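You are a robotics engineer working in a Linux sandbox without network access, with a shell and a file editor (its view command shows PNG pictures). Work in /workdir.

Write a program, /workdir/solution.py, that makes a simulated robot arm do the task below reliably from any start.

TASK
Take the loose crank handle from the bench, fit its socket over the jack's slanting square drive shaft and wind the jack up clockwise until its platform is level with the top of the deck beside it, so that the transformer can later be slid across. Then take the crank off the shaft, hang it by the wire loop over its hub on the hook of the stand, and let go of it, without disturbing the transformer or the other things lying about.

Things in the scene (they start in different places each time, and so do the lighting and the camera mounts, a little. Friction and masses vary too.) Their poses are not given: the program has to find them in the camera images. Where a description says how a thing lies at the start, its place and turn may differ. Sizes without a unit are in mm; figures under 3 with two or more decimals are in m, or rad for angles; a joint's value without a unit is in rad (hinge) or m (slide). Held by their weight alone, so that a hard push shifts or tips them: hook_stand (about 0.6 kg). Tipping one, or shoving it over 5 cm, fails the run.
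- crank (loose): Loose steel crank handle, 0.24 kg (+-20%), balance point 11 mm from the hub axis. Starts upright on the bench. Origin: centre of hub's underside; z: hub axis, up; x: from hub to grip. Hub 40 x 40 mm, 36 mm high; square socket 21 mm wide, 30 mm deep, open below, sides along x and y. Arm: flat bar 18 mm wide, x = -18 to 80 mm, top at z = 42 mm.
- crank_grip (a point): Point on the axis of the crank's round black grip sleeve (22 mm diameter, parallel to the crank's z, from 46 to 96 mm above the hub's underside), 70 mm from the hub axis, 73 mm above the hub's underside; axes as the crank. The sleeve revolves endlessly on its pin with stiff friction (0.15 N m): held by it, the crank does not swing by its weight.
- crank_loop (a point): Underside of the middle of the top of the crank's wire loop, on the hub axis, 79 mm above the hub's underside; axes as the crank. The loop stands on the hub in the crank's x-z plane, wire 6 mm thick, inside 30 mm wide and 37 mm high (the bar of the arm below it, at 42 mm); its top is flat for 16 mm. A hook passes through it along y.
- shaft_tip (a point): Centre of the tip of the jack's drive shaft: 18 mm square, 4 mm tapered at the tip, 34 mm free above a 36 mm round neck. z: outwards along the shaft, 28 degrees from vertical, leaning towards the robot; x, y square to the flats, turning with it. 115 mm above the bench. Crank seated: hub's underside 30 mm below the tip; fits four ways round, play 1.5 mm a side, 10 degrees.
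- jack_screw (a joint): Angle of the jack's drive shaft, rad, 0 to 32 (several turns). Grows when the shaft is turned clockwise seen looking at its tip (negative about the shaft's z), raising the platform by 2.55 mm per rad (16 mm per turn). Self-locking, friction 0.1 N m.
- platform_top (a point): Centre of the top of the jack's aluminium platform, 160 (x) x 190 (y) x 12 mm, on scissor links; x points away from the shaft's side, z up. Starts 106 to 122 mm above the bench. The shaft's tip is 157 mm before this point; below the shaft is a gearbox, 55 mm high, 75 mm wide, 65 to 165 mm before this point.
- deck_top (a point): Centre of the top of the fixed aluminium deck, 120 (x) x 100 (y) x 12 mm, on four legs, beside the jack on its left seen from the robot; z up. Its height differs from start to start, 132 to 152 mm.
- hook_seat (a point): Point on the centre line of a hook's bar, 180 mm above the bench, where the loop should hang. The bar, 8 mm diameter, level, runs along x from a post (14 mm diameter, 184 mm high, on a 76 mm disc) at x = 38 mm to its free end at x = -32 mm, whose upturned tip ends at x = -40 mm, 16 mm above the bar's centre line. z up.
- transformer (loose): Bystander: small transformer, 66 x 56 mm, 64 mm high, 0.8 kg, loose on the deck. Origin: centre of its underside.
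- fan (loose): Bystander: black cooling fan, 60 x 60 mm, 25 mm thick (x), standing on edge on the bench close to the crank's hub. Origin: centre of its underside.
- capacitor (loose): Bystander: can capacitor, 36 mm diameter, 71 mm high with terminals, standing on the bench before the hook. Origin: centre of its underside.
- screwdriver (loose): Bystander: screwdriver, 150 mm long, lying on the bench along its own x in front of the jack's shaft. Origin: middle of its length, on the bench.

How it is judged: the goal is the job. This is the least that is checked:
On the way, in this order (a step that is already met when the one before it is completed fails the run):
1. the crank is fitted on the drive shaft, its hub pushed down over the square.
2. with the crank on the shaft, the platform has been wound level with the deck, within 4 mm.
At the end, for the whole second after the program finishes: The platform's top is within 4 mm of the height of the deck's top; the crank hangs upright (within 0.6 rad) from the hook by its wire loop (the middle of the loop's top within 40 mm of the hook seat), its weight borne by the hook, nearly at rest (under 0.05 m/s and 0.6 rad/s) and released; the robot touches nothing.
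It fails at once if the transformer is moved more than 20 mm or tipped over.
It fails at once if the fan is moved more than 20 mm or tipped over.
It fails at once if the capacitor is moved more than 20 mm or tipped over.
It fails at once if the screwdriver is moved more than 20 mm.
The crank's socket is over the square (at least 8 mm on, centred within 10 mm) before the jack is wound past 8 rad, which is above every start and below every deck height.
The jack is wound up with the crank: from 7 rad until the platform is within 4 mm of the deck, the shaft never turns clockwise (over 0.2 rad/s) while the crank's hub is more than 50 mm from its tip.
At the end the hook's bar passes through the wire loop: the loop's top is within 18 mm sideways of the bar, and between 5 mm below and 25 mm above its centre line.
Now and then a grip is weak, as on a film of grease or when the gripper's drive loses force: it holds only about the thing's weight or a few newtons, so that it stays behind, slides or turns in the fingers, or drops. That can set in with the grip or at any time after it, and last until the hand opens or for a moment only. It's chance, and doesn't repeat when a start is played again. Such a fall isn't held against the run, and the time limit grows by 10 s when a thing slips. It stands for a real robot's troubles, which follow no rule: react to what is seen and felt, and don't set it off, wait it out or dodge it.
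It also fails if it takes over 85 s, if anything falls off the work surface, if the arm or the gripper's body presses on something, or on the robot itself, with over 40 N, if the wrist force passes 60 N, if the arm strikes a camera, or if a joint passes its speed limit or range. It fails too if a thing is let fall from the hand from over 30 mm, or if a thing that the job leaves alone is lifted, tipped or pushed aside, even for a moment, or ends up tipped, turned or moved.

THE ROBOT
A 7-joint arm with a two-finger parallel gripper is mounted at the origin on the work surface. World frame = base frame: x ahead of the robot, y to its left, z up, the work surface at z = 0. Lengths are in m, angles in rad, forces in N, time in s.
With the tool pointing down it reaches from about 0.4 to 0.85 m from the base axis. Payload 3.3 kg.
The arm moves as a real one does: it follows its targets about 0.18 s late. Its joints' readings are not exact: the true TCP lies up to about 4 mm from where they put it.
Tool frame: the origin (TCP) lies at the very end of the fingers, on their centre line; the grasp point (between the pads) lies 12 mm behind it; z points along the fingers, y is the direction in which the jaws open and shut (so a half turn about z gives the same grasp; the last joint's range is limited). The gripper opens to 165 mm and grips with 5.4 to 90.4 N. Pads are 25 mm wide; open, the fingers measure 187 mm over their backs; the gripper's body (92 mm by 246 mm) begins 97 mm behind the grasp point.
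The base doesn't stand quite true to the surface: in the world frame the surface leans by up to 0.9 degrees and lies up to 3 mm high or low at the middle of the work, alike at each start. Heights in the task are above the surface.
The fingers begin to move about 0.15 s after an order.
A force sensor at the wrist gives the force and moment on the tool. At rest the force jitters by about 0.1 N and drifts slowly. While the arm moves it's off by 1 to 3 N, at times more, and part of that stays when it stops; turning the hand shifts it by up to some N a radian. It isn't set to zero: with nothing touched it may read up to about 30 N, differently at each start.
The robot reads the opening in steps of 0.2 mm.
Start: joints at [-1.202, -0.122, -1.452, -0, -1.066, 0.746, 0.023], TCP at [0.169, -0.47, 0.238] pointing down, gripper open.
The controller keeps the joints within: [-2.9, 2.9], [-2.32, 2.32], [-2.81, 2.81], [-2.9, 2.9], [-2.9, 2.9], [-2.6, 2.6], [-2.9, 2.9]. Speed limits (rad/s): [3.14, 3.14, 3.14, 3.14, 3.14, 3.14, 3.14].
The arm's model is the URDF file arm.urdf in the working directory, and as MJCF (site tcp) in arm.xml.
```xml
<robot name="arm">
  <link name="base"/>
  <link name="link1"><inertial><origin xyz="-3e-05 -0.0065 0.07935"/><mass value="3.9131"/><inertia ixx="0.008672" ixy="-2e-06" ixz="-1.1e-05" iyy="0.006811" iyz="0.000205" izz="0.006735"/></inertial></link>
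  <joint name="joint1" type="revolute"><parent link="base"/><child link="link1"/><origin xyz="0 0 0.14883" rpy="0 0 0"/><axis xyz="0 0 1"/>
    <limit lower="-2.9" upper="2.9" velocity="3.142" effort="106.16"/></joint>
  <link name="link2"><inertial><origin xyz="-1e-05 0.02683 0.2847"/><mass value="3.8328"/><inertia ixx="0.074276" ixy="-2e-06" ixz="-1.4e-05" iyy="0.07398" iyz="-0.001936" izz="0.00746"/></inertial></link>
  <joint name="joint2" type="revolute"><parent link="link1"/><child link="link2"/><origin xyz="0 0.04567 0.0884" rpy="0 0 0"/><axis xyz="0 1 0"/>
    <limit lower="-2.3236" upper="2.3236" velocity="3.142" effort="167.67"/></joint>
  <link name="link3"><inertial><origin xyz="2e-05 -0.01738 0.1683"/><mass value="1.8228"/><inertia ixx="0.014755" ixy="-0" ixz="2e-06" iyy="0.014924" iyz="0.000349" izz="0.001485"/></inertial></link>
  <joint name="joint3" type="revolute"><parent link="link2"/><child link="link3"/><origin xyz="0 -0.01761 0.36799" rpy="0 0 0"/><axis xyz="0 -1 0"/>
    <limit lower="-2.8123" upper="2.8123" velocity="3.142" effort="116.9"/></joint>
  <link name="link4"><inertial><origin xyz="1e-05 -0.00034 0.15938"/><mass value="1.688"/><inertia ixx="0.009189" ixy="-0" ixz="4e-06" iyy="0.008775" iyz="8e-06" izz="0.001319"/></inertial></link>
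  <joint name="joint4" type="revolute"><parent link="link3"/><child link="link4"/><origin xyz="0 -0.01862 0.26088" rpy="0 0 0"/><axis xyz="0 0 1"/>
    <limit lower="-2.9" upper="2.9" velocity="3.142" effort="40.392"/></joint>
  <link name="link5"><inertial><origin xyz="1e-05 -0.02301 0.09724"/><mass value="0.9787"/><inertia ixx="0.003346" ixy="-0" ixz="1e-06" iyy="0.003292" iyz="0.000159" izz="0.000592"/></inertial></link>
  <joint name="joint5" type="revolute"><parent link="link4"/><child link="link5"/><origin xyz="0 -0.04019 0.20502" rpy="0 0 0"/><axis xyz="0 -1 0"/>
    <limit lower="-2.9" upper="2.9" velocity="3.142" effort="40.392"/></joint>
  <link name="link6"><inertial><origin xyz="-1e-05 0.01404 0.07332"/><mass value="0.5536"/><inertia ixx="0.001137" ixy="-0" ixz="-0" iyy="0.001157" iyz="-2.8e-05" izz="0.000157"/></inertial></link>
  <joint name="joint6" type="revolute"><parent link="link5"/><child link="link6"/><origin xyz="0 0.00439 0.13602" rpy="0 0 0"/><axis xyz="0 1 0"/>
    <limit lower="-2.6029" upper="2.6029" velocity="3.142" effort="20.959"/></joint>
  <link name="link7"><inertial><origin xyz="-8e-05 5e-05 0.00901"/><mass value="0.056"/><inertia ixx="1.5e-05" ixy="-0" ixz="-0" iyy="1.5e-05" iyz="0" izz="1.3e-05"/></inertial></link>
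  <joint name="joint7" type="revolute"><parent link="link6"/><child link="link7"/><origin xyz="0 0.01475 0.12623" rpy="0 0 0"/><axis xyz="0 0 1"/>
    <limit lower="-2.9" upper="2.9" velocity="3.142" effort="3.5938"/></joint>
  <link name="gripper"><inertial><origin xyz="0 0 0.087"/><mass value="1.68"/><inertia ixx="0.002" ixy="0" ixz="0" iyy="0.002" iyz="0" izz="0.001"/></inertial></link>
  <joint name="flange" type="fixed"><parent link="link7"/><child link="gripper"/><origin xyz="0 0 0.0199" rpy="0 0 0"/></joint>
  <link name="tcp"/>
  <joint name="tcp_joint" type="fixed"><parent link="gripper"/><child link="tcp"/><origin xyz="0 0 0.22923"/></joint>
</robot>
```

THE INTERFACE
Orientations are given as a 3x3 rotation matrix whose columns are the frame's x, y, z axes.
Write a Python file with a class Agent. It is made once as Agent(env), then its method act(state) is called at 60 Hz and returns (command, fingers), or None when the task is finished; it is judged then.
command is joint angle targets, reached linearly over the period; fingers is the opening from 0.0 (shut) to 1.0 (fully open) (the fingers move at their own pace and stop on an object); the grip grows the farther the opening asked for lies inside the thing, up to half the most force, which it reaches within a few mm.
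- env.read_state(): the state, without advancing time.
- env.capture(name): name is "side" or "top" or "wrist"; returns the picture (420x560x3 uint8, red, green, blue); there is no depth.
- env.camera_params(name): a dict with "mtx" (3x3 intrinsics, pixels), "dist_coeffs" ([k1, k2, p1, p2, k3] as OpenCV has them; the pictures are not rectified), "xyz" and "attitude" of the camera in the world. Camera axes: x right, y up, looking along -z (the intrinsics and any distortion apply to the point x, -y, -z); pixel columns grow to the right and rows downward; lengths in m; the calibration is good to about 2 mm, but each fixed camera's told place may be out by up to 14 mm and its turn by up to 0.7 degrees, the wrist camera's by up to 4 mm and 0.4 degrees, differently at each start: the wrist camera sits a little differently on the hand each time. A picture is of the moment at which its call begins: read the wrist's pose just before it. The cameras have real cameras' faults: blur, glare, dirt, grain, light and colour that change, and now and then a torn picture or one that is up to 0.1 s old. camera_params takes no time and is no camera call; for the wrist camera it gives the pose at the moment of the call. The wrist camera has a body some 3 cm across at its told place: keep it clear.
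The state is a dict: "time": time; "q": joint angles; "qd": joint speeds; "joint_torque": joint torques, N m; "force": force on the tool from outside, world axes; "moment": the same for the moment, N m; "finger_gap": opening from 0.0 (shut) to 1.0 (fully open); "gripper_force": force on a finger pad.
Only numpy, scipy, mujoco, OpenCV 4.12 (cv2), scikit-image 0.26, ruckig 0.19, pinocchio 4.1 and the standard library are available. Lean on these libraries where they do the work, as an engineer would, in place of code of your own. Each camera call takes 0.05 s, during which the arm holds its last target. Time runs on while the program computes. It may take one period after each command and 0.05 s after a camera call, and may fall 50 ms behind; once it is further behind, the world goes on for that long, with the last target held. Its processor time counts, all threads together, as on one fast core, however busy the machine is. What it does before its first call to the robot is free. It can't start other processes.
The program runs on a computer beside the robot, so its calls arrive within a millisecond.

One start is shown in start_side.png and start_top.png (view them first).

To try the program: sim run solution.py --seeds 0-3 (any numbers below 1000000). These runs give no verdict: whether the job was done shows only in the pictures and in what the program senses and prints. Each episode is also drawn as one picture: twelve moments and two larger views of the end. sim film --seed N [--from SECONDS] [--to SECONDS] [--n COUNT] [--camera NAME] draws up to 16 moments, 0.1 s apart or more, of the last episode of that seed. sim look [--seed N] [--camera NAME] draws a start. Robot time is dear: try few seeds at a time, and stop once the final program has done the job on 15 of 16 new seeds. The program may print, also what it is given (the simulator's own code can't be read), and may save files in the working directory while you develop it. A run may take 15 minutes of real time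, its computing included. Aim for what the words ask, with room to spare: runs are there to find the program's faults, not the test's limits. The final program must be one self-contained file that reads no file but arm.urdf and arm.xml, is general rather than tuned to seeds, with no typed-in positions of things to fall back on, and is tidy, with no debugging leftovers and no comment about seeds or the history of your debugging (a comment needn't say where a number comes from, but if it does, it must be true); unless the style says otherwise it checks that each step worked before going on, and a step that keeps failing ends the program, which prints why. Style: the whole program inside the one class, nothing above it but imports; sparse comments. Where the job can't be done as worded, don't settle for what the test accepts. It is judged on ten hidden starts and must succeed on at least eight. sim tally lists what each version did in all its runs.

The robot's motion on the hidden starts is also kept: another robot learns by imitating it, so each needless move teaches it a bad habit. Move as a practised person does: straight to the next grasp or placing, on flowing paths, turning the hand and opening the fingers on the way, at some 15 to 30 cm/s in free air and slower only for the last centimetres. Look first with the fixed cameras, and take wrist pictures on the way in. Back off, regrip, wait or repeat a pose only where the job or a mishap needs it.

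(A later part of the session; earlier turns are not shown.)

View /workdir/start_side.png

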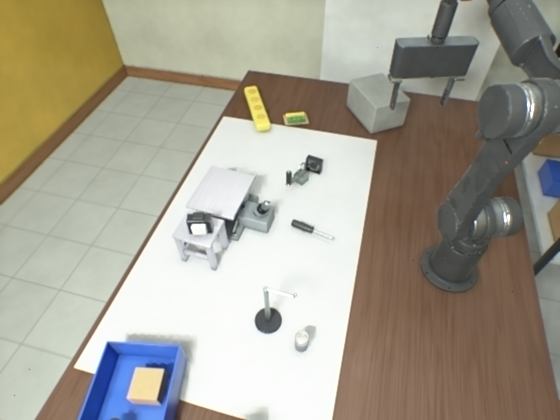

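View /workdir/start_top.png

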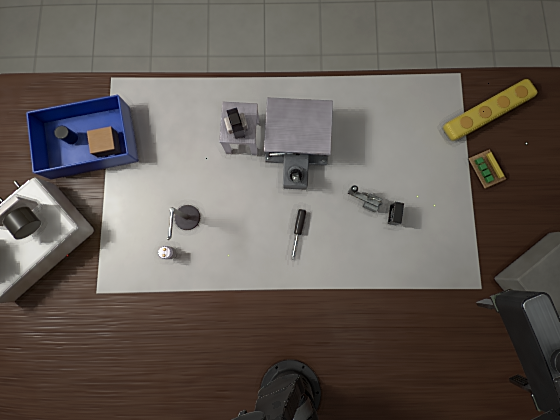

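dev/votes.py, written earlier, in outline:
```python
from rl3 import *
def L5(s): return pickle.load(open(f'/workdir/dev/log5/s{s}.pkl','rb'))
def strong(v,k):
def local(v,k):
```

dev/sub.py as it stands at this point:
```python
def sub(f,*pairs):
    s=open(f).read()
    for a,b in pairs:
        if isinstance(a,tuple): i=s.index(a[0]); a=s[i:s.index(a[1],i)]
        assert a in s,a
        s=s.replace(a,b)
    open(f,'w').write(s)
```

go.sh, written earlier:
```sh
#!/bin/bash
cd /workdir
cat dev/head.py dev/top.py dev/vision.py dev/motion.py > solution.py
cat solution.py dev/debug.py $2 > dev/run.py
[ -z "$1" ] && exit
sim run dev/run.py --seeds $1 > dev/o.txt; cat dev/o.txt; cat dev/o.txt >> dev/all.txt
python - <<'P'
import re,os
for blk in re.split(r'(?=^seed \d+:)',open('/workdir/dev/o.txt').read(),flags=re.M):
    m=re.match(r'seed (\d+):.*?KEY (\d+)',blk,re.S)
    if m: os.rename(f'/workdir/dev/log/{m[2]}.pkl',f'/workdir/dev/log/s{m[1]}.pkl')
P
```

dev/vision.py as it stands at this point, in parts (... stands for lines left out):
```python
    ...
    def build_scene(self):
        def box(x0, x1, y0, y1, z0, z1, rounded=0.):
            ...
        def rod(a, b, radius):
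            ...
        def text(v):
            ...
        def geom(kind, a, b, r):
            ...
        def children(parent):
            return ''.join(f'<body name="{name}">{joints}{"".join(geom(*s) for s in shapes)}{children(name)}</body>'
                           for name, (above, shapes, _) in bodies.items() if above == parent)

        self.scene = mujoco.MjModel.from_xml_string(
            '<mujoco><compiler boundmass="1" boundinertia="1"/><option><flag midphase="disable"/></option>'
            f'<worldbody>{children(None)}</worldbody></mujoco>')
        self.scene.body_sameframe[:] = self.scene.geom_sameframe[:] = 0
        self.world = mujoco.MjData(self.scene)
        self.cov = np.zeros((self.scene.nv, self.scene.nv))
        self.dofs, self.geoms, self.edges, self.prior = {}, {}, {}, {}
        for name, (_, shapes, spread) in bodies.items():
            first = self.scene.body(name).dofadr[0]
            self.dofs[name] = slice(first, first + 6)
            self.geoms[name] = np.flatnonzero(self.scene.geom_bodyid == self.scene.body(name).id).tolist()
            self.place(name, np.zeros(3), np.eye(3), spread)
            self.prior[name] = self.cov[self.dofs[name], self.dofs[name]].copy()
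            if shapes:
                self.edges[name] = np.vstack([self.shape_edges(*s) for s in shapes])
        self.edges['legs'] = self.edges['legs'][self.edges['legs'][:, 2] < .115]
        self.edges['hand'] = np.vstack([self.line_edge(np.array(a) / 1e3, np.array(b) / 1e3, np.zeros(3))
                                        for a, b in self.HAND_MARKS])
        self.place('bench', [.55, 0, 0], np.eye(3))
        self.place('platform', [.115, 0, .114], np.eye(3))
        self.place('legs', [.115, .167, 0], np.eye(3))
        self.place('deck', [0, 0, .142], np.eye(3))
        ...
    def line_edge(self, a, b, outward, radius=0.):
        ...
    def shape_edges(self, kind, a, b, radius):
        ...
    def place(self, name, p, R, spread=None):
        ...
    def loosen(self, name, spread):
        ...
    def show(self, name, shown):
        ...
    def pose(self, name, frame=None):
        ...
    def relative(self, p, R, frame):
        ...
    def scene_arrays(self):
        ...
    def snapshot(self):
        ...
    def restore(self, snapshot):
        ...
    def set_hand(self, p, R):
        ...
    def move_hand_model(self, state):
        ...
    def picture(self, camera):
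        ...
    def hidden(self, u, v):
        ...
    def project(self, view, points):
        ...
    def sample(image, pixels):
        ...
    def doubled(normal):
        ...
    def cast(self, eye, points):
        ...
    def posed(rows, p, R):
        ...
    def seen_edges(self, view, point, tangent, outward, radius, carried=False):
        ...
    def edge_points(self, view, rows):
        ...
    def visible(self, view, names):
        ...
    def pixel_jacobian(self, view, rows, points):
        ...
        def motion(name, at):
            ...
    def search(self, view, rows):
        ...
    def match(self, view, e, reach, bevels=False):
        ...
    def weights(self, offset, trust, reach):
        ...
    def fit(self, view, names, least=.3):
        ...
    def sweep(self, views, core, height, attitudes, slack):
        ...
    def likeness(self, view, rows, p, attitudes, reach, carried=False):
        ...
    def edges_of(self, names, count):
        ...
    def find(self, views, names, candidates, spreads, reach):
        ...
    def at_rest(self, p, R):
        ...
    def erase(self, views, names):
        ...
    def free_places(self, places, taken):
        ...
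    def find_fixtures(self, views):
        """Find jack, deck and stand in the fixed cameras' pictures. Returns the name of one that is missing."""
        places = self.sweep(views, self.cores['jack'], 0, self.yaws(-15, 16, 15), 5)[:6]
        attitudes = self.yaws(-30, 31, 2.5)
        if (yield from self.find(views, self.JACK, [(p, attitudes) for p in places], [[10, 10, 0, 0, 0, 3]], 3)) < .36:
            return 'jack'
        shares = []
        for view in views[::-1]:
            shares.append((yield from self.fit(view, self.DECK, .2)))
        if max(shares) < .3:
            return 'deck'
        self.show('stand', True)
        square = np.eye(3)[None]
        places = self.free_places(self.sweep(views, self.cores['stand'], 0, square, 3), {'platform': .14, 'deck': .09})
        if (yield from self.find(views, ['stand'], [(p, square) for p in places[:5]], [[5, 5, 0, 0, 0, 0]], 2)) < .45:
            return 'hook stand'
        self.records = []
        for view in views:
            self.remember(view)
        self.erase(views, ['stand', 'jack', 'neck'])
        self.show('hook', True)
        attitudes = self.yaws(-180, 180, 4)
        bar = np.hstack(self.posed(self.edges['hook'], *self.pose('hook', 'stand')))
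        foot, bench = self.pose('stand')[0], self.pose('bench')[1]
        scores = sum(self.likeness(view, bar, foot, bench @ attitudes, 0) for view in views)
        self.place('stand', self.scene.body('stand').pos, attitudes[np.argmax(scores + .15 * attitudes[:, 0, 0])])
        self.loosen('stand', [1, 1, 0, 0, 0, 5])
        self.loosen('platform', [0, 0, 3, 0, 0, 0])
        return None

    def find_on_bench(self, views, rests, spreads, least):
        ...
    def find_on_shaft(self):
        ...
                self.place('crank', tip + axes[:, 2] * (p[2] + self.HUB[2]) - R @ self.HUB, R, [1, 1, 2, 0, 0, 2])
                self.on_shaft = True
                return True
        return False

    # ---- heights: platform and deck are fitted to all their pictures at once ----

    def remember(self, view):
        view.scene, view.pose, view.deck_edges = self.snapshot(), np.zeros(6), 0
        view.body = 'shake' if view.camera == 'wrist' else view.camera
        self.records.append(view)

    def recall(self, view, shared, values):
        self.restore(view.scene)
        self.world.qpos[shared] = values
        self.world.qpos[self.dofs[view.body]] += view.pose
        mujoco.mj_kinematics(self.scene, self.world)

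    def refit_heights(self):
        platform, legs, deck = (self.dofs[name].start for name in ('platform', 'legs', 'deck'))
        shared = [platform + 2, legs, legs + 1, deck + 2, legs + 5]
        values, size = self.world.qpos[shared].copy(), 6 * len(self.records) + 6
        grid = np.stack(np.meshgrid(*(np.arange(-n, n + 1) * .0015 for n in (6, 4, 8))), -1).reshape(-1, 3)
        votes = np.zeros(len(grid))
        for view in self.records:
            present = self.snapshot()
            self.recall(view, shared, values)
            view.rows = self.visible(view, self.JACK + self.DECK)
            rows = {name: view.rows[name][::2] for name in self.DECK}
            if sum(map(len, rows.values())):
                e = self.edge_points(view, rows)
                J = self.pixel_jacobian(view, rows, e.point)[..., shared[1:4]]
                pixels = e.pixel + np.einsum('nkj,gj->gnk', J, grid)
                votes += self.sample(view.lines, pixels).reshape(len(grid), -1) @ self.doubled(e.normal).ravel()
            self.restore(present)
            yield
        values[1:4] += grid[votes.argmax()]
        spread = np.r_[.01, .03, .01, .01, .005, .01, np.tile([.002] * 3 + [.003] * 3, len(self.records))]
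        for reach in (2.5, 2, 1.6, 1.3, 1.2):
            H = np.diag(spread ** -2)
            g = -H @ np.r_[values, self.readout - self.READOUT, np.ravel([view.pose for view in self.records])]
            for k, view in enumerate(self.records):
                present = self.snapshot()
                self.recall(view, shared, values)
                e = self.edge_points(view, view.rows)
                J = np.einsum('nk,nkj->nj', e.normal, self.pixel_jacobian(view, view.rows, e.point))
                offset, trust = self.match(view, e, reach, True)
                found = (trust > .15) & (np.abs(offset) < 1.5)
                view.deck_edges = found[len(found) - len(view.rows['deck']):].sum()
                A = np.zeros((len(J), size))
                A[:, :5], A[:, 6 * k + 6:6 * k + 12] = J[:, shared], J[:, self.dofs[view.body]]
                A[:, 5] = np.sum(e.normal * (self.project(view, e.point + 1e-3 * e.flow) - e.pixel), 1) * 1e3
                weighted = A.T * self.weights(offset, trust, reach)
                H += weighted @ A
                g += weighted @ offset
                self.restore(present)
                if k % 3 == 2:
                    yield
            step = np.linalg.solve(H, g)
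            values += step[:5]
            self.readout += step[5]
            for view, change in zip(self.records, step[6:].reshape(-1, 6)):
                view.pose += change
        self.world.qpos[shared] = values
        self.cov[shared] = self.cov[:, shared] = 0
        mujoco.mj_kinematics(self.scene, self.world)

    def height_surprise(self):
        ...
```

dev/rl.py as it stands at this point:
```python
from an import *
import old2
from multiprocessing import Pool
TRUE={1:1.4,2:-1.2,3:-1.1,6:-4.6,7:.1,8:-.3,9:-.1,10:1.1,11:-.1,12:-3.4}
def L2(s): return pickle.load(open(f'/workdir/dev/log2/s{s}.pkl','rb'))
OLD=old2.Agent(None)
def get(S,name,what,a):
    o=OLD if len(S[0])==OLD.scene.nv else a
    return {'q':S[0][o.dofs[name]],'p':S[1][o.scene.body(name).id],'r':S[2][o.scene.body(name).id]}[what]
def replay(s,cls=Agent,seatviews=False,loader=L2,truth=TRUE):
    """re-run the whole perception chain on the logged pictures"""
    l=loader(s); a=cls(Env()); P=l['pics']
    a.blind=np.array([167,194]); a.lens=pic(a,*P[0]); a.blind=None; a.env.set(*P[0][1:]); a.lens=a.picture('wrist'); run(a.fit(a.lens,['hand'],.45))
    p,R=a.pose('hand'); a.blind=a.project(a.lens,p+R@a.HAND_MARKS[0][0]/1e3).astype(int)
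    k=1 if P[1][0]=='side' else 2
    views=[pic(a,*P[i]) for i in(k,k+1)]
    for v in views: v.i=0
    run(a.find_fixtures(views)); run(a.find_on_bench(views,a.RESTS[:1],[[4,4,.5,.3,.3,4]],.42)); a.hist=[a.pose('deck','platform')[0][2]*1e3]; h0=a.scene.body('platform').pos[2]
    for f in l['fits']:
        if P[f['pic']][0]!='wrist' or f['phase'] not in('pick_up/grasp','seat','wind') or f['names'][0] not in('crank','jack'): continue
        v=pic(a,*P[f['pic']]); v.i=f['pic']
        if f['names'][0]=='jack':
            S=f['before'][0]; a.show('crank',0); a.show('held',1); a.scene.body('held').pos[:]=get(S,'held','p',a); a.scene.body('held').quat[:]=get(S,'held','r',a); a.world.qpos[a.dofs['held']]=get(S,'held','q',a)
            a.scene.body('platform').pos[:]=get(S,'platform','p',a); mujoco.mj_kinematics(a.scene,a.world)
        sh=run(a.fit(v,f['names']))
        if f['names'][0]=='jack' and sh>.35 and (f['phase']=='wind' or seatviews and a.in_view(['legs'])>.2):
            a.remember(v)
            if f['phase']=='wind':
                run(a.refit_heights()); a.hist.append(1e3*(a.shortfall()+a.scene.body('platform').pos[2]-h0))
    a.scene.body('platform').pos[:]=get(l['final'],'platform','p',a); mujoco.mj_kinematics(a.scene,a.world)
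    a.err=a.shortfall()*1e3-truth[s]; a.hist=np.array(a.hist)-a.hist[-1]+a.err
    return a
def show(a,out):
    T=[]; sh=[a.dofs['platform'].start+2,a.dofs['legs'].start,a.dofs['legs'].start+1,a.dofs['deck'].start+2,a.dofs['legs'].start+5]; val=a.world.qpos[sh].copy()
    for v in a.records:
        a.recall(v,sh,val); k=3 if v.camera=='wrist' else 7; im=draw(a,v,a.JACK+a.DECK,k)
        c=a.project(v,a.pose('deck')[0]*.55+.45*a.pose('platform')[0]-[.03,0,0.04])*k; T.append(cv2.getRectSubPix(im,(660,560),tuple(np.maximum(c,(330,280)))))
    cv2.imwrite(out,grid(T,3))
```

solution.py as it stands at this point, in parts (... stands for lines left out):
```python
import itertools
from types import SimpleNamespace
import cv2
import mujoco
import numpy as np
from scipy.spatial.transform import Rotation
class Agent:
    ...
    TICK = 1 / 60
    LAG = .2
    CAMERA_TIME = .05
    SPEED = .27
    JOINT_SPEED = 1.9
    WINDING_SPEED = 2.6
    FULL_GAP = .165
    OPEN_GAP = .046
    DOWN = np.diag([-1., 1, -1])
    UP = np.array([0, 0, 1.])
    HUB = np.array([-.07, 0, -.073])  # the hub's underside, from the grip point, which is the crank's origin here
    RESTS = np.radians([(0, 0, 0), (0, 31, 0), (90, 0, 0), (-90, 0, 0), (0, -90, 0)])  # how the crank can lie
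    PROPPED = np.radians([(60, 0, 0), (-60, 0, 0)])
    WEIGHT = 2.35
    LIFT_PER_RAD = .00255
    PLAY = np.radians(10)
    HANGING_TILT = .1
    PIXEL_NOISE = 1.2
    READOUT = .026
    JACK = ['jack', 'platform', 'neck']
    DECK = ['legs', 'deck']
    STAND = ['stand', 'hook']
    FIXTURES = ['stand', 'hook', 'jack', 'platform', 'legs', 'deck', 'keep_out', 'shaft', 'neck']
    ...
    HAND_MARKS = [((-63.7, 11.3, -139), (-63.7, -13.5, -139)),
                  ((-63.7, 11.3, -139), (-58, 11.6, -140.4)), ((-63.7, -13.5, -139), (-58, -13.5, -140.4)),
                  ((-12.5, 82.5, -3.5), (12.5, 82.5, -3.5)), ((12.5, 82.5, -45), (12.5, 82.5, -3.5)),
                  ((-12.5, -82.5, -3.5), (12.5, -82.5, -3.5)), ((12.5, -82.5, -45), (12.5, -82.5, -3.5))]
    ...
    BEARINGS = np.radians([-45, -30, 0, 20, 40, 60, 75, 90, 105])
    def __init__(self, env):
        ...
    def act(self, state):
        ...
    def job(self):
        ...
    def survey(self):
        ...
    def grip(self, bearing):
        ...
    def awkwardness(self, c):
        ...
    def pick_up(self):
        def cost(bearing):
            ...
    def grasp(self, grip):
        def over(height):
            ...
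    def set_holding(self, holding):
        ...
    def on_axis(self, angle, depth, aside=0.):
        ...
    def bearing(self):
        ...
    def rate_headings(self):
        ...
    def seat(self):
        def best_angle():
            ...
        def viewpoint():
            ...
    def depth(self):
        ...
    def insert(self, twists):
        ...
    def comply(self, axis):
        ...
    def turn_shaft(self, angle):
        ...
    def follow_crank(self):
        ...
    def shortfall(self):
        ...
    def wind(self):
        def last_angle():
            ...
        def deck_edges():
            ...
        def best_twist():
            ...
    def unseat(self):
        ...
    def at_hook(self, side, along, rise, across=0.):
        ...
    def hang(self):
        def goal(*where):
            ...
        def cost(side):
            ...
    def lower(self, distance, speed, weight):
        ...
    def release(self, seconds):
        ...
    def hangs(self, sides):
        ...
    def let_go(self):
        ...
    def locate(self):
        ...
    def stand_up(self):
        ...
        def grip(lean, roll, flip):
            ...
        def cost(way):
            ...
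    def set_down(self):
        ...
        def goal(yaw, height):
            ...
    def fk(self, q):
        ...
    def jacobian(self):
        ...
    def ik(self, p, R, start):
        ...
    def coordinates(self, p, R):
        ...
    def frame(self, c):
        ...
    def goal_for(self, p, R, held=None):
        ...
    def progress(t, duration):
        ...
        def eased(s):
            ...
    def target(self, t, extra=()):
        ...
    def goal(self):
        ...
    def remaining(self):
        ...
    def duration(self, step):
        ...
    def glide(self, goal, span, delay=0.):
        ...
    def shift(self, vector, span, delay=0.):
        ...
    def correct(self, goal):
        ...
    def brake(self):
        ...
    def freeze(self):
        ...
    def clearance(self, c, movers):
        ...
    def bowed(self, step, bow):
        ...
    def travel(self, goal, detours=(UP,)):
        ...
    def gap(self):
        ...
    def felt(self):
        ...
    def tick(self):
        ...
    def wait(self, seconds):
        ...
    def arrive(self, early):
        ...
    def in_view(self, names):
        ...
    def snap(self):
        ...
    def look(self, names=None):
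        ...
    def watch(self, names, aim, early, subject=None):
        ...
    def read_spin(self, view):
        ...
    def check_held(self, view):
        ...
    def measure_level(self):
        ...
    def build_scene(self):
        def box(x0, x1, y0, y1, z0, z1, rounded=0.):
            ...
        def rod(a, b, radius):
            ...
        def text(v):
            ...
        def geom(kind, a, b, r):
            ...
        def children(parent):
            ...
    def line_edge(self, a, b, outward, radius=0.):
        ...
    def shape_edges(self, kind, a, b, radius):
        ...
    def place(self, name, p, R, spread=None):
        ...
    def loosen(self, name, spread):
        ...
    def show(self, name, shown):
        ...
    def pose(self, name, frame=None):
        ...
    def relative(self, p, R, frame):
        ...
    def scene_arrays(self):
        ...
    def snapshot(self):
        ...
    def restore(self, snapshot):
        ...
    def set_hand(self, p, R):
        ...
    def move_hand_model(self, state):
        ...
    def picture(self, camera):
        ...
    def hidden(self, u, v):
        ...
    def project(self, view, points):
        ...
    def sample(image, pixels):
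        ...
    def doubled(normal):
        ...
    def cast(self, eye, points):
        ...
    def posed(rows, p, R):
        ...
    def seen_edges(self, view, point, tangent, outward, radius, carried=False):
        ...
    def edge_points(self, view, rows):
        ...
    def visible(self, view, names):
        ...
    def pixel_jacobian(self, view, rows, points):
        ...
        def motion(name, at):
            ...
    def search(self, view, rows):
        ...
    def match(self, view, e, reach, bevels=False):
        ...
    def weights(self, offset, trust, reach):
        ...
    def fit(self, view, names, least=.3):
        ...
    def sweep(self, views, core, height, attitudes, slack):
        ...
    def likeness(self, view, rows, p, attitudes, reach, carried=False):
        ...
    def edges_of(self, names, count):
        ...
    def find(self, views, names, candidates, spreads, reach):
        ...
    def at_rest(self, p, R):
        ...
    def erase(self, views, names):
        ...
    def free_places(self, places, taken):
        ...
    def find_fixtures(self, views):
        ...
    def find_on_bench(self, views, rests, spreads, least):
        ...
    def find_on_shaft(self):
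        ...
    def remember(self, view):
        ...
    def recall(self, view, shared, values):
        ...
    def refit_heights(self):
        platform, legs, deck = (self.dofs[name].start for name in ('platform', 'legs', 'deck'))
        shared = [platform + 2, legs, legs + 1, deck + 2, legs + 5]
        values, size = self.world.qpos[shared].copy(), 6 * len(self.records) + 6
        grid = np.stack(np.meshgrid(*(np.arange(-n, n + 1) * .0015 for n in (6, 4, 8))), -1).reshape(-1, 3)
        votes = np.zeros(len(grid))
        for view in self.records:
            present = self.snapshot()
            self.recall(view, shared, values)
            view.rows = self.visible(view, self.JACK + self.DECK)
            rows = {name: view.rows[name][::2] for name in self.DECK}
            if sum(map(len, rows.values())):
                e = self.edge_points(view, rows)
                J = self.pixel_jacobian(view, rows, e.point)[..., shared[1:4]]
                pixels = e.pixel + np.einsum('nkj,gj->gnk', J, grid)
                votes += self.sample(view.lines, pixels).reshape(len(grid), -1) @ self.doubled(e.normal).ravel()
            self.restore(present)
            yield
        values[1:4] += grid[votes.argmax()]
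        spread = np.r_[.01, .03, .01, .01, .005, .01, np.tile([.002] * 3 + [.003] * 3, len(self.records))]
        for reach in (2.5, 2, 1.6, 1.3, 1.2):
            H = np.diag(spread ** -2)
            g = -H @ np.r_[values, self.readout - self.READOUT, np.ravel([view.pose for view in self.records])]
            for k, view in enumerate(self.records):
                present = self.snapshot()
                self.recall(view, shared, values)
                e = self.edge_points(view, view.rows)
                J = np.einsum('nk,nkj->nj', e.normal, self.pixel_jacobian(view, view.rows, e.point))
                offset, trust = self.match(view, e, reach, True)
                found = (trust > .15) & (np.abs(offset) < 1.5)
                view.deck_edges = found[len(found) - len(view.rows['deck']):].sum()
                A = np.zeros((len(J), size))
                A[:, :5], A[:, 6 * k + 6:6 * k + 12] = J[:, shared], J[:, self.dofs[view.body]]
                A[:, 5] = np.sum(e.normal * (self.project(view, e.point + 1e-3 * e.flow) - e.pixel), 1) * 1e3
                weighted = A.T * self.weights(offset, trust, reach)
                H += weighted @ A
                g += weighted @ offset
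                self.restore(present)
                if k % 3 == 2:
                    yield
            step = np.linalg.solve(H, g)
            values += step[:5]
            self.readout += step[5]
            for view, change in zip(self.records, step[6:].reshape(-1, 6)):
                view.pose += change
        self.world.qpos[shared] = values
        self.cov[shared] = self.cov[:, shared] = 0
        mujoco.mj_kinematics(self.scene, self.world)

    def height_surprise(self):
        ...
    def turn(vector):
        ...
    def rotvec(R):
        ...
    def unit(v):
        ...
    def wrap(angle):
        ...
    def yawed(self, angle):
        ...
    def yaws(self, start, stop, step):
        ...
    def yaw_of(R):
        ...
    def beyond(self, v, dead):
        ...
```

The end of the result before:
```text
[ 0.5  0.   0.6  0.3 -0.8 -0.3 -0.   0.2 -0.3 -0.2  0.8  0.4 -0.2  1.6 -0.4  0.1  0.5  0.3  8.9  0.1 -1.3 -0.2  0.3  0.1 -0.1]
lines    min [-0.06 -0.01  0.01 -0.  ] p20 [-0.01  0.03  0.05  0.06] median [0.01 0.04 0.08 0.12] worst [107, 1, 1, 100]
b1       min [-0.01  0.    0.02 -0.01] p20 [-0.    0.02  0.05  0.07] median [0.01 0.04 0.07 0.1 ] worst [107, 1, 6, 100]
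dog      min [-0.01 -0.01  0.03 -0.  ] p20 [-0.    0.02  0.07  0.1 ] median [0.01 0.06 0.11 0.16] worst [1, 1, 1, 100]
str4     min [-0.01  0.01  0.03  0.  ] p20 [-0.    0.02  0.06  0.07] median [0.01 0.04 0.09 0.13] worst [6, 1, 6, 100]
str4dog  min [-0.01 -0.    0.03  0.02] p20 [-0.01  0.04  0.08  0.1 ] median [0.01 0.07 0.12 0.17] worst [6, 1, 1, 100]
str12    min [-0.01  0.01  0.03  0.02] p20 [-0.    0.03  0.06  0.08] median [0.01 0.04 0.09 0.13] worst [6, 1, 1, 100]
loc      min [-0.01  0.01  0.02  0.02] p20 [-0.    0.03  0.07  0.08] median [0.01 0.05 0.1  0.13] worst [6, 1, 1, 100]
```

```bash
cd /workdir/dev && cat > votes2.py <<'E'
from votes import *
def f(x):
    ld,s=x; a=one(x,seatviews=True); out={}
    platform,legs,deck=(a.dofs[n].start for n in('platform','legs','deck')); shared=[platform+2,legs,legs+1,deck+2,legs+5]
    values=a.world.qpos[shared].copy()
    if abs(a.err)>4: values[3]-=a.err/1e3
    grid=np.stack(np.meshgrid(*(np.arange(-n,n+1)*.0015 for n in(6,4,11)),indexing='ij'),-1); sh=grid.shape[:3]; grid=grid.reshape(-1,3)
    ph={f['pic']:f['phase'] for f in ld(s)['fits']}
    for v in a.records:
        a.recall(v,shared,values); rows=a.visible(v,a.DECK); e=a.edge_points(v,rows); R=np.vstack(list(rows.values())); n=len(rows['legs'])
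        leg=np.arange(len(R))<n; top=~leg&(R[:,2]>-.001); low=~leg&(R[:,2]<-.011); vert=~leg&~top&~low
        px=e.pixel+np.einsum('nkj,gj->gnk',a.pixel_jacobian(v,rows,e.point)[...,shared[1:4]],grid)
        for name in ('lines','dog','str4dog','loc'):
            sc=np.einsum('gnc,nc->gn',a.sample(MAPS[name](v),px),a.doubled(e.normal))
            out.setdefault(name,[]).append([sc[:,m].sum(1).reshape(sh) for m in(leg,top&e.outline,top&~e.outline,low,vert)])
    return a.err,{k:np.array(v,np.float32) for k,v in out.items()},[('fix' if v.camera!='wrist' else ph[v.i]) for v in a.records]
if __name__=='__main__':
    with Pool(4) as P: R=P.map(f,SETS)
    pickle.dump((R,[s for _,s in SETS]),open('dev/votes.pkl','wb')); print(np.round([r[0] for r in R],1)); print([r[2].count('seat') for r in R])
E
OPENBLAS_NUM_THREADS=1 python votes2.py; cat > votes3.py <<'E'
import pickle,numpy as np
np.set_printoptions(linewidth=220,suppress=True)
R,S=pickle.load(open('/workdir/dev/votes.pkl','rb')); z=np.arange(-11,12)*1.5
for name in R[0][1]:
  for w in ([1,1,1,1,1],[1,2,1,1,1],[1,1.5,1.5,1,1],[1,2,2,1,1],[1,2,1.5,.7,1]):
    for use in (('fix','wind'),('fix','seat','wind'),('fix','seat')):
        hi=[];lo=[]
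        for err,o,ph in R:
            V=np.einsum('vkxyz,k->xyz',o[name][[p in use for p in ph]],np.array(w,np.float32)).max((0,1)); t=V[abs(z)<3.1].max(); sc=t-V.min()
            hi.append((t-V[z>5.9].max())/sc); lo.append((t-V[z<-5.9].max())/sc)
        print('%-8s'%name,w,'%-14s'%'+'.join(use),'hi',np.sort(hi)[[0,1,2,12]].round(2),'lo',np.sort(lo)[[0,1,2,12]].round(2),S[np.argmin(hi)],S[np.argmin(lo)])
E
python votes3.py
```

```text
[ 0.1 -0.7  0.6 -0.2 -0.9 -0.5 -0.3 -0.  -0.4 -0.4  1.   0.1 -0.4  1.  -0.5 -0.   0.5  0.1 -0.5 -0.  -1.8 -0.5  0.1 -0.1 -0.3]
[2, 5, 3, 3, 4, 2, 2, 3, 3, 2, 3, 2, 4, 3, 8, 6, 7, 4, 5, 1, 5, 6, 4, 3, 3]
lines    [1, 1, 1, 1, 1] fix+wind       hi [0.18 0.25 0.26 0.44] lo [0.33 0.34 0.38 0.53] 100 12
lines    [1, 1, 1, 1, 1] fix+seat+wind  hi [0.2  0.25 0.25 0.44] lo [0.38 0.4  0.44 0.54] 100 2
lines    [1, 1, 1, 1, 1] fix+seat       hi [0.07 0.09 0.09 0.27] lo [0.07 0.15 0.2  0.4 ] 6 101
lines    [1, 2, 1, 1, 1] fix+wind       hi [0.17 0.21 0.23 0.46] lo [0.32 0.33 0.42 0.51] 100 12
lines    [1, 2, 1, 1, 1] fix+seat+wind  hi [0.2  0.23 0.25 0.45] lo [0.35 0.39 0.47 0.53] 100 12
lines    [1, 2, 1, 1, 1] fix+seat       hi [0.1  0.12 0.12 0.32] lo [0.08 0.16 0.22 0.37] 6 101
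lines    [1, 1.5, 1.5, 1, 1] fix+wind       hi [0.2  0.29 0.32 0.46] lo [0.29 0.31 0.34 0.5 ] 100 2
lines    [1, 1.5, 1.5, 1, 1] fix+seat+wind  hi [0.3  0.33 0.34 0.47] lo [0.36 0.37 0.38 0.5 ] 100 2
lines    [1, 1.5, 1.5, 1, 1] fix+seat       hi [0.09 0.11 0.14 0.32] lo [0.07 0.14 0.18 0.35] 3 101
lines    [1, 2, 2, 1, 1] fix+wind       hi [0.19 0.31 0.31 0.42] lo [0.28 0.29 0.3  0.47] 100 2
lines    [1, 2, 2, 1, 1] fix+seat+wind  hi [0.31 0.34 0.36 0.45] lo [0.35 0.35 0.36 0.47] 100 2
lines    [1, 2, 2, 1, 1] fix+seat       hi [0.07 0.13 0.16 0.33] lo [0.07 0.13 0.2  0.36] 3 101
lines    [1, 2, 1.5, 0.7, 1] fix+wind       hi [0.21 0.3  0.32 0.49] lo [0.28 0.28 0.31 0.48] 100 2
lines    [1, 2, 1.5, 0.7, 1] fix+seat+wind  hi [0.33 0.34 0.38 0.5 ] lo [0.33 0.35 0.39 0.48] 12 12
lines    [1, 2, 1.5, 0.7, 1] fix+seat       hi [0.08 0.12 0.17 0.34] lo [0.06 0.14 0.2  0.34] 3 101
dog      [1, 1, 1, 1, 1] fix+wind       hi [0.2  0.28 0.32 0.49] lo [0.39 0.48 0.54 0.62] 100 2
dog      [1, 1, 1, 1, 1] fix+seat+wind  hi [0.26 0.33 0.35 0.5 ] lo [0.47 0.53 0.54 0.64] 100 1
dog      [1, 1, 1, 1, 1] fix+seat       hi [0.   0.03 0.04 0.3 ] lo [0.18 0.22 0.25 0.5 ] 3 101
dog      [1, 2, 1, 1, 1] fix+wind       hi [0.2  0.23 0.29 0.56] lo [0.4  0.51 0.52 0.65] 100 2
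dog      [1, 2, 1, 1, 1] fix+seat+wind  hi [0.26 0.3  0.35 0.53] lo [0.51 0.51 0.51 0.66] 100 12
dog      [1, 2, 1, 1, 1] fix+seat       hi [0.05 0.07 0.08 0.3 ] lo [0.14 0.23 0.26 0.47] 3 101
dog      [1, 1.5, 1.5, 1, 1] fix+wind       hi [0.2  0.28 0.38 0.52] lo [0.37 0.44 0.47 0.57] 100 2
dog      [1, 1.5, 1.5, 1, 1] fix+seat+wind  hi [0.36 0.4  0.43 0.54] lo [0.41 0.47 0.52 0.59] 100 1
dog      [1, 1.5, 1.5, 1, 1] fix+seat       hi [0.03 0.07 0.07 0.33] lo [0.14 0.2  0.22 0.47] 3 101
dog      [1, 2, 2, 1, 1] fix+wind       hi [0.19 0.28 0.39 0.51] lo [0.36 0.42 0.43 0.55] 100 2
dog      [1, 2, 2, 1, 1] fix+seat+wind  hi [0.35 0.4  0.42 0.52] lo [0.38 0.44 0.49 0.56] 100 1
dog      [1, 2, 2, 1, 1] fix+seat       hi [0.05 0.07 0.1  0.34] lo [0.11 0.19 0.2  0.45] 3 101
dog      [1, 2, 1.5, 0.7, 1] fix+wind       hi [0.2  0.28 0.41 0.55] lo [0.35 0.43 0.44 0.57] 100 2
dog      [1, 2, 1.5, 0.7, 1] fix+seat+wind  hi [0.38 0.43 0.45 0.58] lo [0.4  0.45 0.49 0.6 ] 100 1
dog      [1, 2, 1.5, 0.7, 1] fix+seat       hi [0.07 0.09 0.12 0.36] lo [0.1  0.17 0.19 0.43] 3 101
str4dog  [1, 1, 1, 1, 1] fix+wind       hi [0.18 0.28 0.28 0.48] lo [0.43 0.54 0.56 0.66] 100 2
str4dog  [1, 1, 1, 1, 1] fix+seat+wind  hi [0.23 0.26 0.29 0.48] lo [0.54 0.55 0.6  0.67] 100 1
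str4dog  [1, 1, 1, 1, 1] fix+seat       hi [0.01 0.01 0.03 0.29] lo [0.17 0.19 0.26 0.53] 3 9
str4dog  [1, 2, 1, 1, 1] fix+wind       hi [0.19 0.28 0.3  0.53] lo [0.42 0.54 0.54 0.67] 100 2
str4dog  [1, 2, 1, 1, 1] fix+seat+wind  hi [0.25 0.29 0.29 0.52] lo [0.54 0.54 0.54 0.67] 100 6
str4dog  [1, 2, 1, 1, 1] fix+seat       hi [0.04 0.05 0.07 0.3 ] lo [0.13 0.21 0.26 0.53] 3 101
str4dog  [1, 1.5, 1.5, 1, 1] fix+wind       hi [0.3  0.36 0.4  0.56] lo [0.41 0.5  0.51 0.61] 100 2
str4dog  [1, 1.5, 1.5, 1, 1] fix+seat+wind  hi [0.37 0.4  0.41 0.56] lo [0.49 0.5  0.54 0.64] 100 12
str4dog  [1, 1.5, 1.5, 1, 1] fix+seat       hi [0.02 0.04 0.07 0.36] lo [0.14 0.15 0.22 0.48] 3 101
str4dog  [1, 2, 2, 1, 1] fix+wind       hi [0.28 0.35 0.37 0.53] lo [0.39 0.44 0.46 0.56] 100 2
str4dog  [1, 2, 2, 1, 1] fix+seat+wind  hi [0.38 0.42 0.44 0.57] lo [0.45 0.47 0.48 0.6 ] 12 12
str4dog  [1, 2, 2, 1, 1] fix+seat       hi [0.04 0.06 0.11 0.4 ] lo [0.11 0.15 0.19 0.43] 3 101
str4dog  [1, 2, 1.5, 0.7, 1] fix+wind       hi [0.31 0.35 0.39 0.58] lo [0.38 0.47 0.48 0.6 ] 100 2
str4dog  [1, 2, 1.5, 0.7, 1] fix+seat+wind  hi [0.41 0.45 0.48 0.62] lo [0.47 0.5  0.5  0.63] 12 12
str4dog  [1, 2, 1.5, 0.7, 1] fix+seat       hi [0.06 0.07 0.14 0.4 ] lo [0.09 0.14 0.19 0.45] 3 101
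loc      [1, 1, 1, 1, 1] fix+wind       hi [0.09 0.23 0.25 0.47] lo [0.41 0.43 0.51 0.6 ] 100 2
loc      [1, 1, 1, 1, 1] fix+seat+wind  hi [0.14 0.22 0.26 0.46] lo [0.43 0.53 0.55 0.63] 100 12
loc      [1, 1, 1, 1, 1] fix+seat       hi [0.   0.01 0.03 0.28] lo [0.13 0.18 0.24 0.48] 3 9
loc      [1, 2, 1, 1, 1] fix+wind       hi [0.11 0.23 0.24 0.5 ] lo [0.41 0.44 0.49 0.61] 100 2
loc      [1, 2, 1, 1, 1] fix+seat+wind  hi [0.15 0.22 0.24 0.51] lo [0.42 0.51 0.51 0.63] 100 12
loc      [1, 2, 1, 1, 1] fix+seat       hi [0.04 0.05 0.06 0.31] lo [0.14 0.14 0.25 0.47] 6 101
loc      [1, 1.5, 1.5, 1, 1] fix+wind       hi [0.23 0.35 0.35 0.5 ] lo [0.4  0.41 0.43 0.57] 100 2
loc      [1, 1.5, 1.5, 1, 1] fix+seat+wind  hi [0.27 0.34 0.35 0.52] lo [0.4  0.48 0.51 0.58] 100 12
loc      [1, 1.5, 1.5, 1, 1] fix+seat       hi [0.03 0.05 0.07 0.33] lo [0.11 0.13 0.22 0.41] 3 9
loc      [1, 2, 2, 1, 1] fix+wind       hi [0.26 0.37 0.37 0.5 ] lo [0.35 0.37 0.38 0.53] 100 2
loc      [1, 2, 2, 1, 1] fix+seat+wind  hi [0.34 0.38 0.39 0.5 ] lo [0.37 0.44 0.45 0.54] 100 12
loc      [1, 2, 2, 1, 1] fix+seat       hi [0.05 0.07 0.11 0.36] lo [0.1 0.1 0.2 0.4] 3 9
loc      [1, 2, 1.5, 0.7, 1] fix+wind       hi [0.29 0.37 0.39 0.52] lo [0.38 0.4  0.42 0.57] 100 2
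loc      [1, 2, 1.5, 0.7, 1] fix+seat+wind  hi [0.36 0.39 0.41 0.55] lo [0.38 0.48 0.48 0.57] 100 12
loc      [1, 2, 1.5, 0.7, 1] fix+seat       hi [0.06 0.08 0.11 0.36] lo [0.08 0.1  0.2  0.41] 3 101
```

```bash
cd /workdir/dev && python - <<'E'
from sub import sub
sub('vision.py',
(("    def remember(self","        spread = np.r_[.01, .03"),'''    def remember(self, view):
        """Keep a picture, with its votes on where the deck is."""
        view.scene, view.deck_edges = self.snapshot(), 0
        view.body = 'shake' if view.camera == 'wrist' else view.camera
        rows = self.visible(view, self.DECK)
        e = self.edge_points(view, rows)
        J = self.pixel_jacobian(view, rows, e.point)[..., self.shared[1:4]]
        moves = self.deck_places - self.world.qpos[self.shared[1:4]]
        pixels = (moves @ J.reshape(-1, 3).T).reshape(len(moves), -1, 2) + e.pixel
        # The deck's top edges show best; the brushed texture beside them is filtered out.
        wanted = self.doubled(e.normal) * np.r_[np.ones(len(rows['legs'])), 1 + (rows['deck'][:, 2] > -.001)][:, None]
        lines = cv2.GaussianBlur(view.lines, (0, 0), 1) - cv2.GaussianBlur(view.lines, (0, 0), 4)
        view.votes = self.sample(lines, pixels).reshape(len(moves), -1) @ wanted.ravel()
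        self.records.append(view)

    def recall(self, view, values):
        self.restore(view.scene)
        self.world.qpos[self.shared] = values
        self.world.qpos[self.dofs[view.body]] += view.pose
        mujoco.mj_kinematics(self.scene, self.world)

    def refit_heights(self):
        shared, size = self.shared, 6 * len(self.records) + 6
        values = self.world.qpos[shared].copy()
        values[1:4] = self.deck_places[sum(view.votes for view in self.records).argmax()]
        for view in self.records:
            view.pose, view.rows = np.zeros(6), None
'''),
("""                self.recall(view, shared, values)
""","""                self.recall(view, values)
                view.rows = view.rows or self.visible(view, self.JACK + self.DECK)
"""),
("""        self.records = []
        for view in views:
            self.remember(view)
""","""        steps = np.stack(np.meshgrid(*(np.arange(-n, n + 1) * .0015 for n in (6, 4, 7))), -1).reshape(-1, 3)
        self.deck_places, self.records = steps + self.world.qpos[self.shared[1:4]] * [1, 1, 0], []
        for view in views:
            self.remember(view)
            yield
"""),
("""        self.edges['legs'] = self.edges['legs'][""","""        platform, legs, deck = (self.dofs[name].start for name in ('platform', 'legs', 'deck'))
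        self.shared = [platform + 2, legs, legs + 1, deck + 2, legs + 5]
        self.edges['legs'] = self.edges['legs']["""),
)
sub('rl.py',("seatviews and a.in_view(['legs'])>.2","seatviews and len(a.records)<5 and a.in_view(['deck'])>.5"),("a.recall(v,sh,val)","a.recall(v,val)"))
E
./go.sh; cat > votes4.py <<'E'
from votes import *
def f(x):
    x,sv=x; a=one(x,seatviews=sv); z=a.deck_places[:,2]*1e3; t=a.world.qpos[a.shared[3]]*1e3-a.err
    C=np.cumsum([v.votes for v in a.records],0); m=[]
    for c in C:
        best=c[abs(z-t)<3.1].max(); far=[c[z==k].max() for k in np.unique(z)]; m.append((best-c[abs(z-t)>5.9].max())/(best-min(far)+1e-9))
    return a.err,a.hist,np.round(m,2)
if __name__=='__main__':
  with Pool(4) as P:
    for sv in (0,1):
        R=P.map(f,[(x,sv) for x in SETS]); e=np.array([r[0] for r in R]); print(e.round(1),e.mean().round(2),e.std().round(2))
        print('first',np.round([r[1][1] for r in R])); print('final margin',np.array([r[2][-1] for r in R]))
        if sv:
            for x,r in zip(SETS,R): print(x[1],r[2])
E
OPENBLAS_NUM_THREADS=1 python votes4.py
```

```text
[ 0.6 -0.   0.6  0.5  0.5 -0.5 -0.   0.2 -0.3 -0.2  0.6  0.6 -0.3  1.5 -0.1  0.2  0.6  0.3 -0.1  0.  -1.2 -0.1  0.4  0.1 -0.1] 0.14 0.5
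first [ 1. -1.  3.  3.  2. -1. -0.  0.  3.  0.  2.  0. -1.  3.  0. -0.  1.  1. -0. -1. -1.  0.  0.  2.  0.]
final margin [0.54 0.16 0.29 0.05 0.42 0.68 0.48 0.48 0.7  0.67 0.51 0.49 0.81 0.21 0.07 0.67 0.79 0.64 0.54 0.44 0.52 0.73 0.78 0.65 0.51]
[ 0.3 -0.   0.6  0.5 -0.2 -0.6 -0.   0.1 -0.3  0.1  0.6  0.6 -0.4  1.5 -0.5 -0.   0.5  0.3 -0.1  0.  -1.2 -0.3  0.3  0.1 -0.2] 0.07 0.51
first [-0. -1.  3.  3. -1. -2. -0. -0.  3.  0.  2.  0. -1.  3.  1. -0.  1.  1. -0. -1. -1. -1.  0.  2.  0.]
final margin [0.51 0.16 0.29 0.05 0.48 0.69 0.48 0.54 0.7  0.66 0.51 0.49 0.71 0.21 0.25 0.69 0.74 0.64 0.54 0.44 0.52 0.84 0.76 0.65 0.55]
1 [0.22 0.31 0.29 0.35 0.42 0.43 0.45 0.51]
2 [0.17 0.23 0.35 0.33 0.16]
3 [ 0.07 -0.05 -0.2   0.07  0.    0.26  0.26  0.21  0.29]
6 [ 0.1  -0.01 -0.05  0.02  0.04  0.05  0.05]
7 [0.37 0.18 0.24 0.24 0.31 0.3  0.28 0.29 0.29 0.35 0.46 0.48]
8 [-0.4   0.22  0.42  0.52  0.55  0.54  0.65  0.68  0.67  0.69]
9 [0.13 0.12 0.23 0.31 0.36 0.38 0.46 0.48]
10 [-0.05 -0.03  0.1   0.27  0.33  0.38  0.42  0.43  0.49  0.54]
11 [ 0.23 -0.28  0.07  0.51  0.65  0.7 ]
12 [-1.53 -0.09  0.44  0.53  0.69  0.68  0.66  0.67  0.71  0.68  0.66]
3 [ 0.12 -0.01 -0.22  0.16  0.22  0.41  0.44  0.44  0.51]
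4 [-0.    0.36  0.57  0.52  0.64  0.45  0.42  0.49  0.49]
5 [0.01 0.28 0.51 0.54 0.5  0.48 0.54 0.64 0.72 0.76 0.71]
6 [ 0.1  -0.01  0.01 -0.02  0.14  0.11  0.1   0.21]
7 [ 0.3   0.1  -0.01 -0.04  0.07  0.09  0.14  0.15  0.16  0.2   0.24  0.25]
13 [0.03 0.05 0.22 0.31 0.34 0.46 0.52 0.62 0.68 0.67 0.67 0.69]
14 [0.17 0.44 0.37 0.53 0.57 0.6  0.65 0.76 0.77 0.75 0.74]
15 [-2.02  0.29  0.22  0.41  0.58  0.56  0.58  0.62  0.64]
100 [0.3  0.45 0.4  0.41 0.49 0.54 0.49 0.49 0.54]
101 [-0.14  0.12  0.27  0.32  0.28  0.34  0.37  0.44]
102 [-0.09  0.19  0.33  0.32  0.42  0.51  0.46  0.47  0.52]
103 [ 0.16 -0.02  0.28  0.48  0.69  0.81  0.85  0.86  0.85  0.87  0.84  0.84]
104 [0.01 0.34 0.45 0.5  0.55 0.58 0.57 0.73 0.71 0.7  0.76]
105 [0.22 0.26 0.41 0.5  0.58 0.54 0.62 0.65]
107 [0.25 0.18 0.6  0.54 0.5  0.54 0.56 0.57 0.54 0.55]
```

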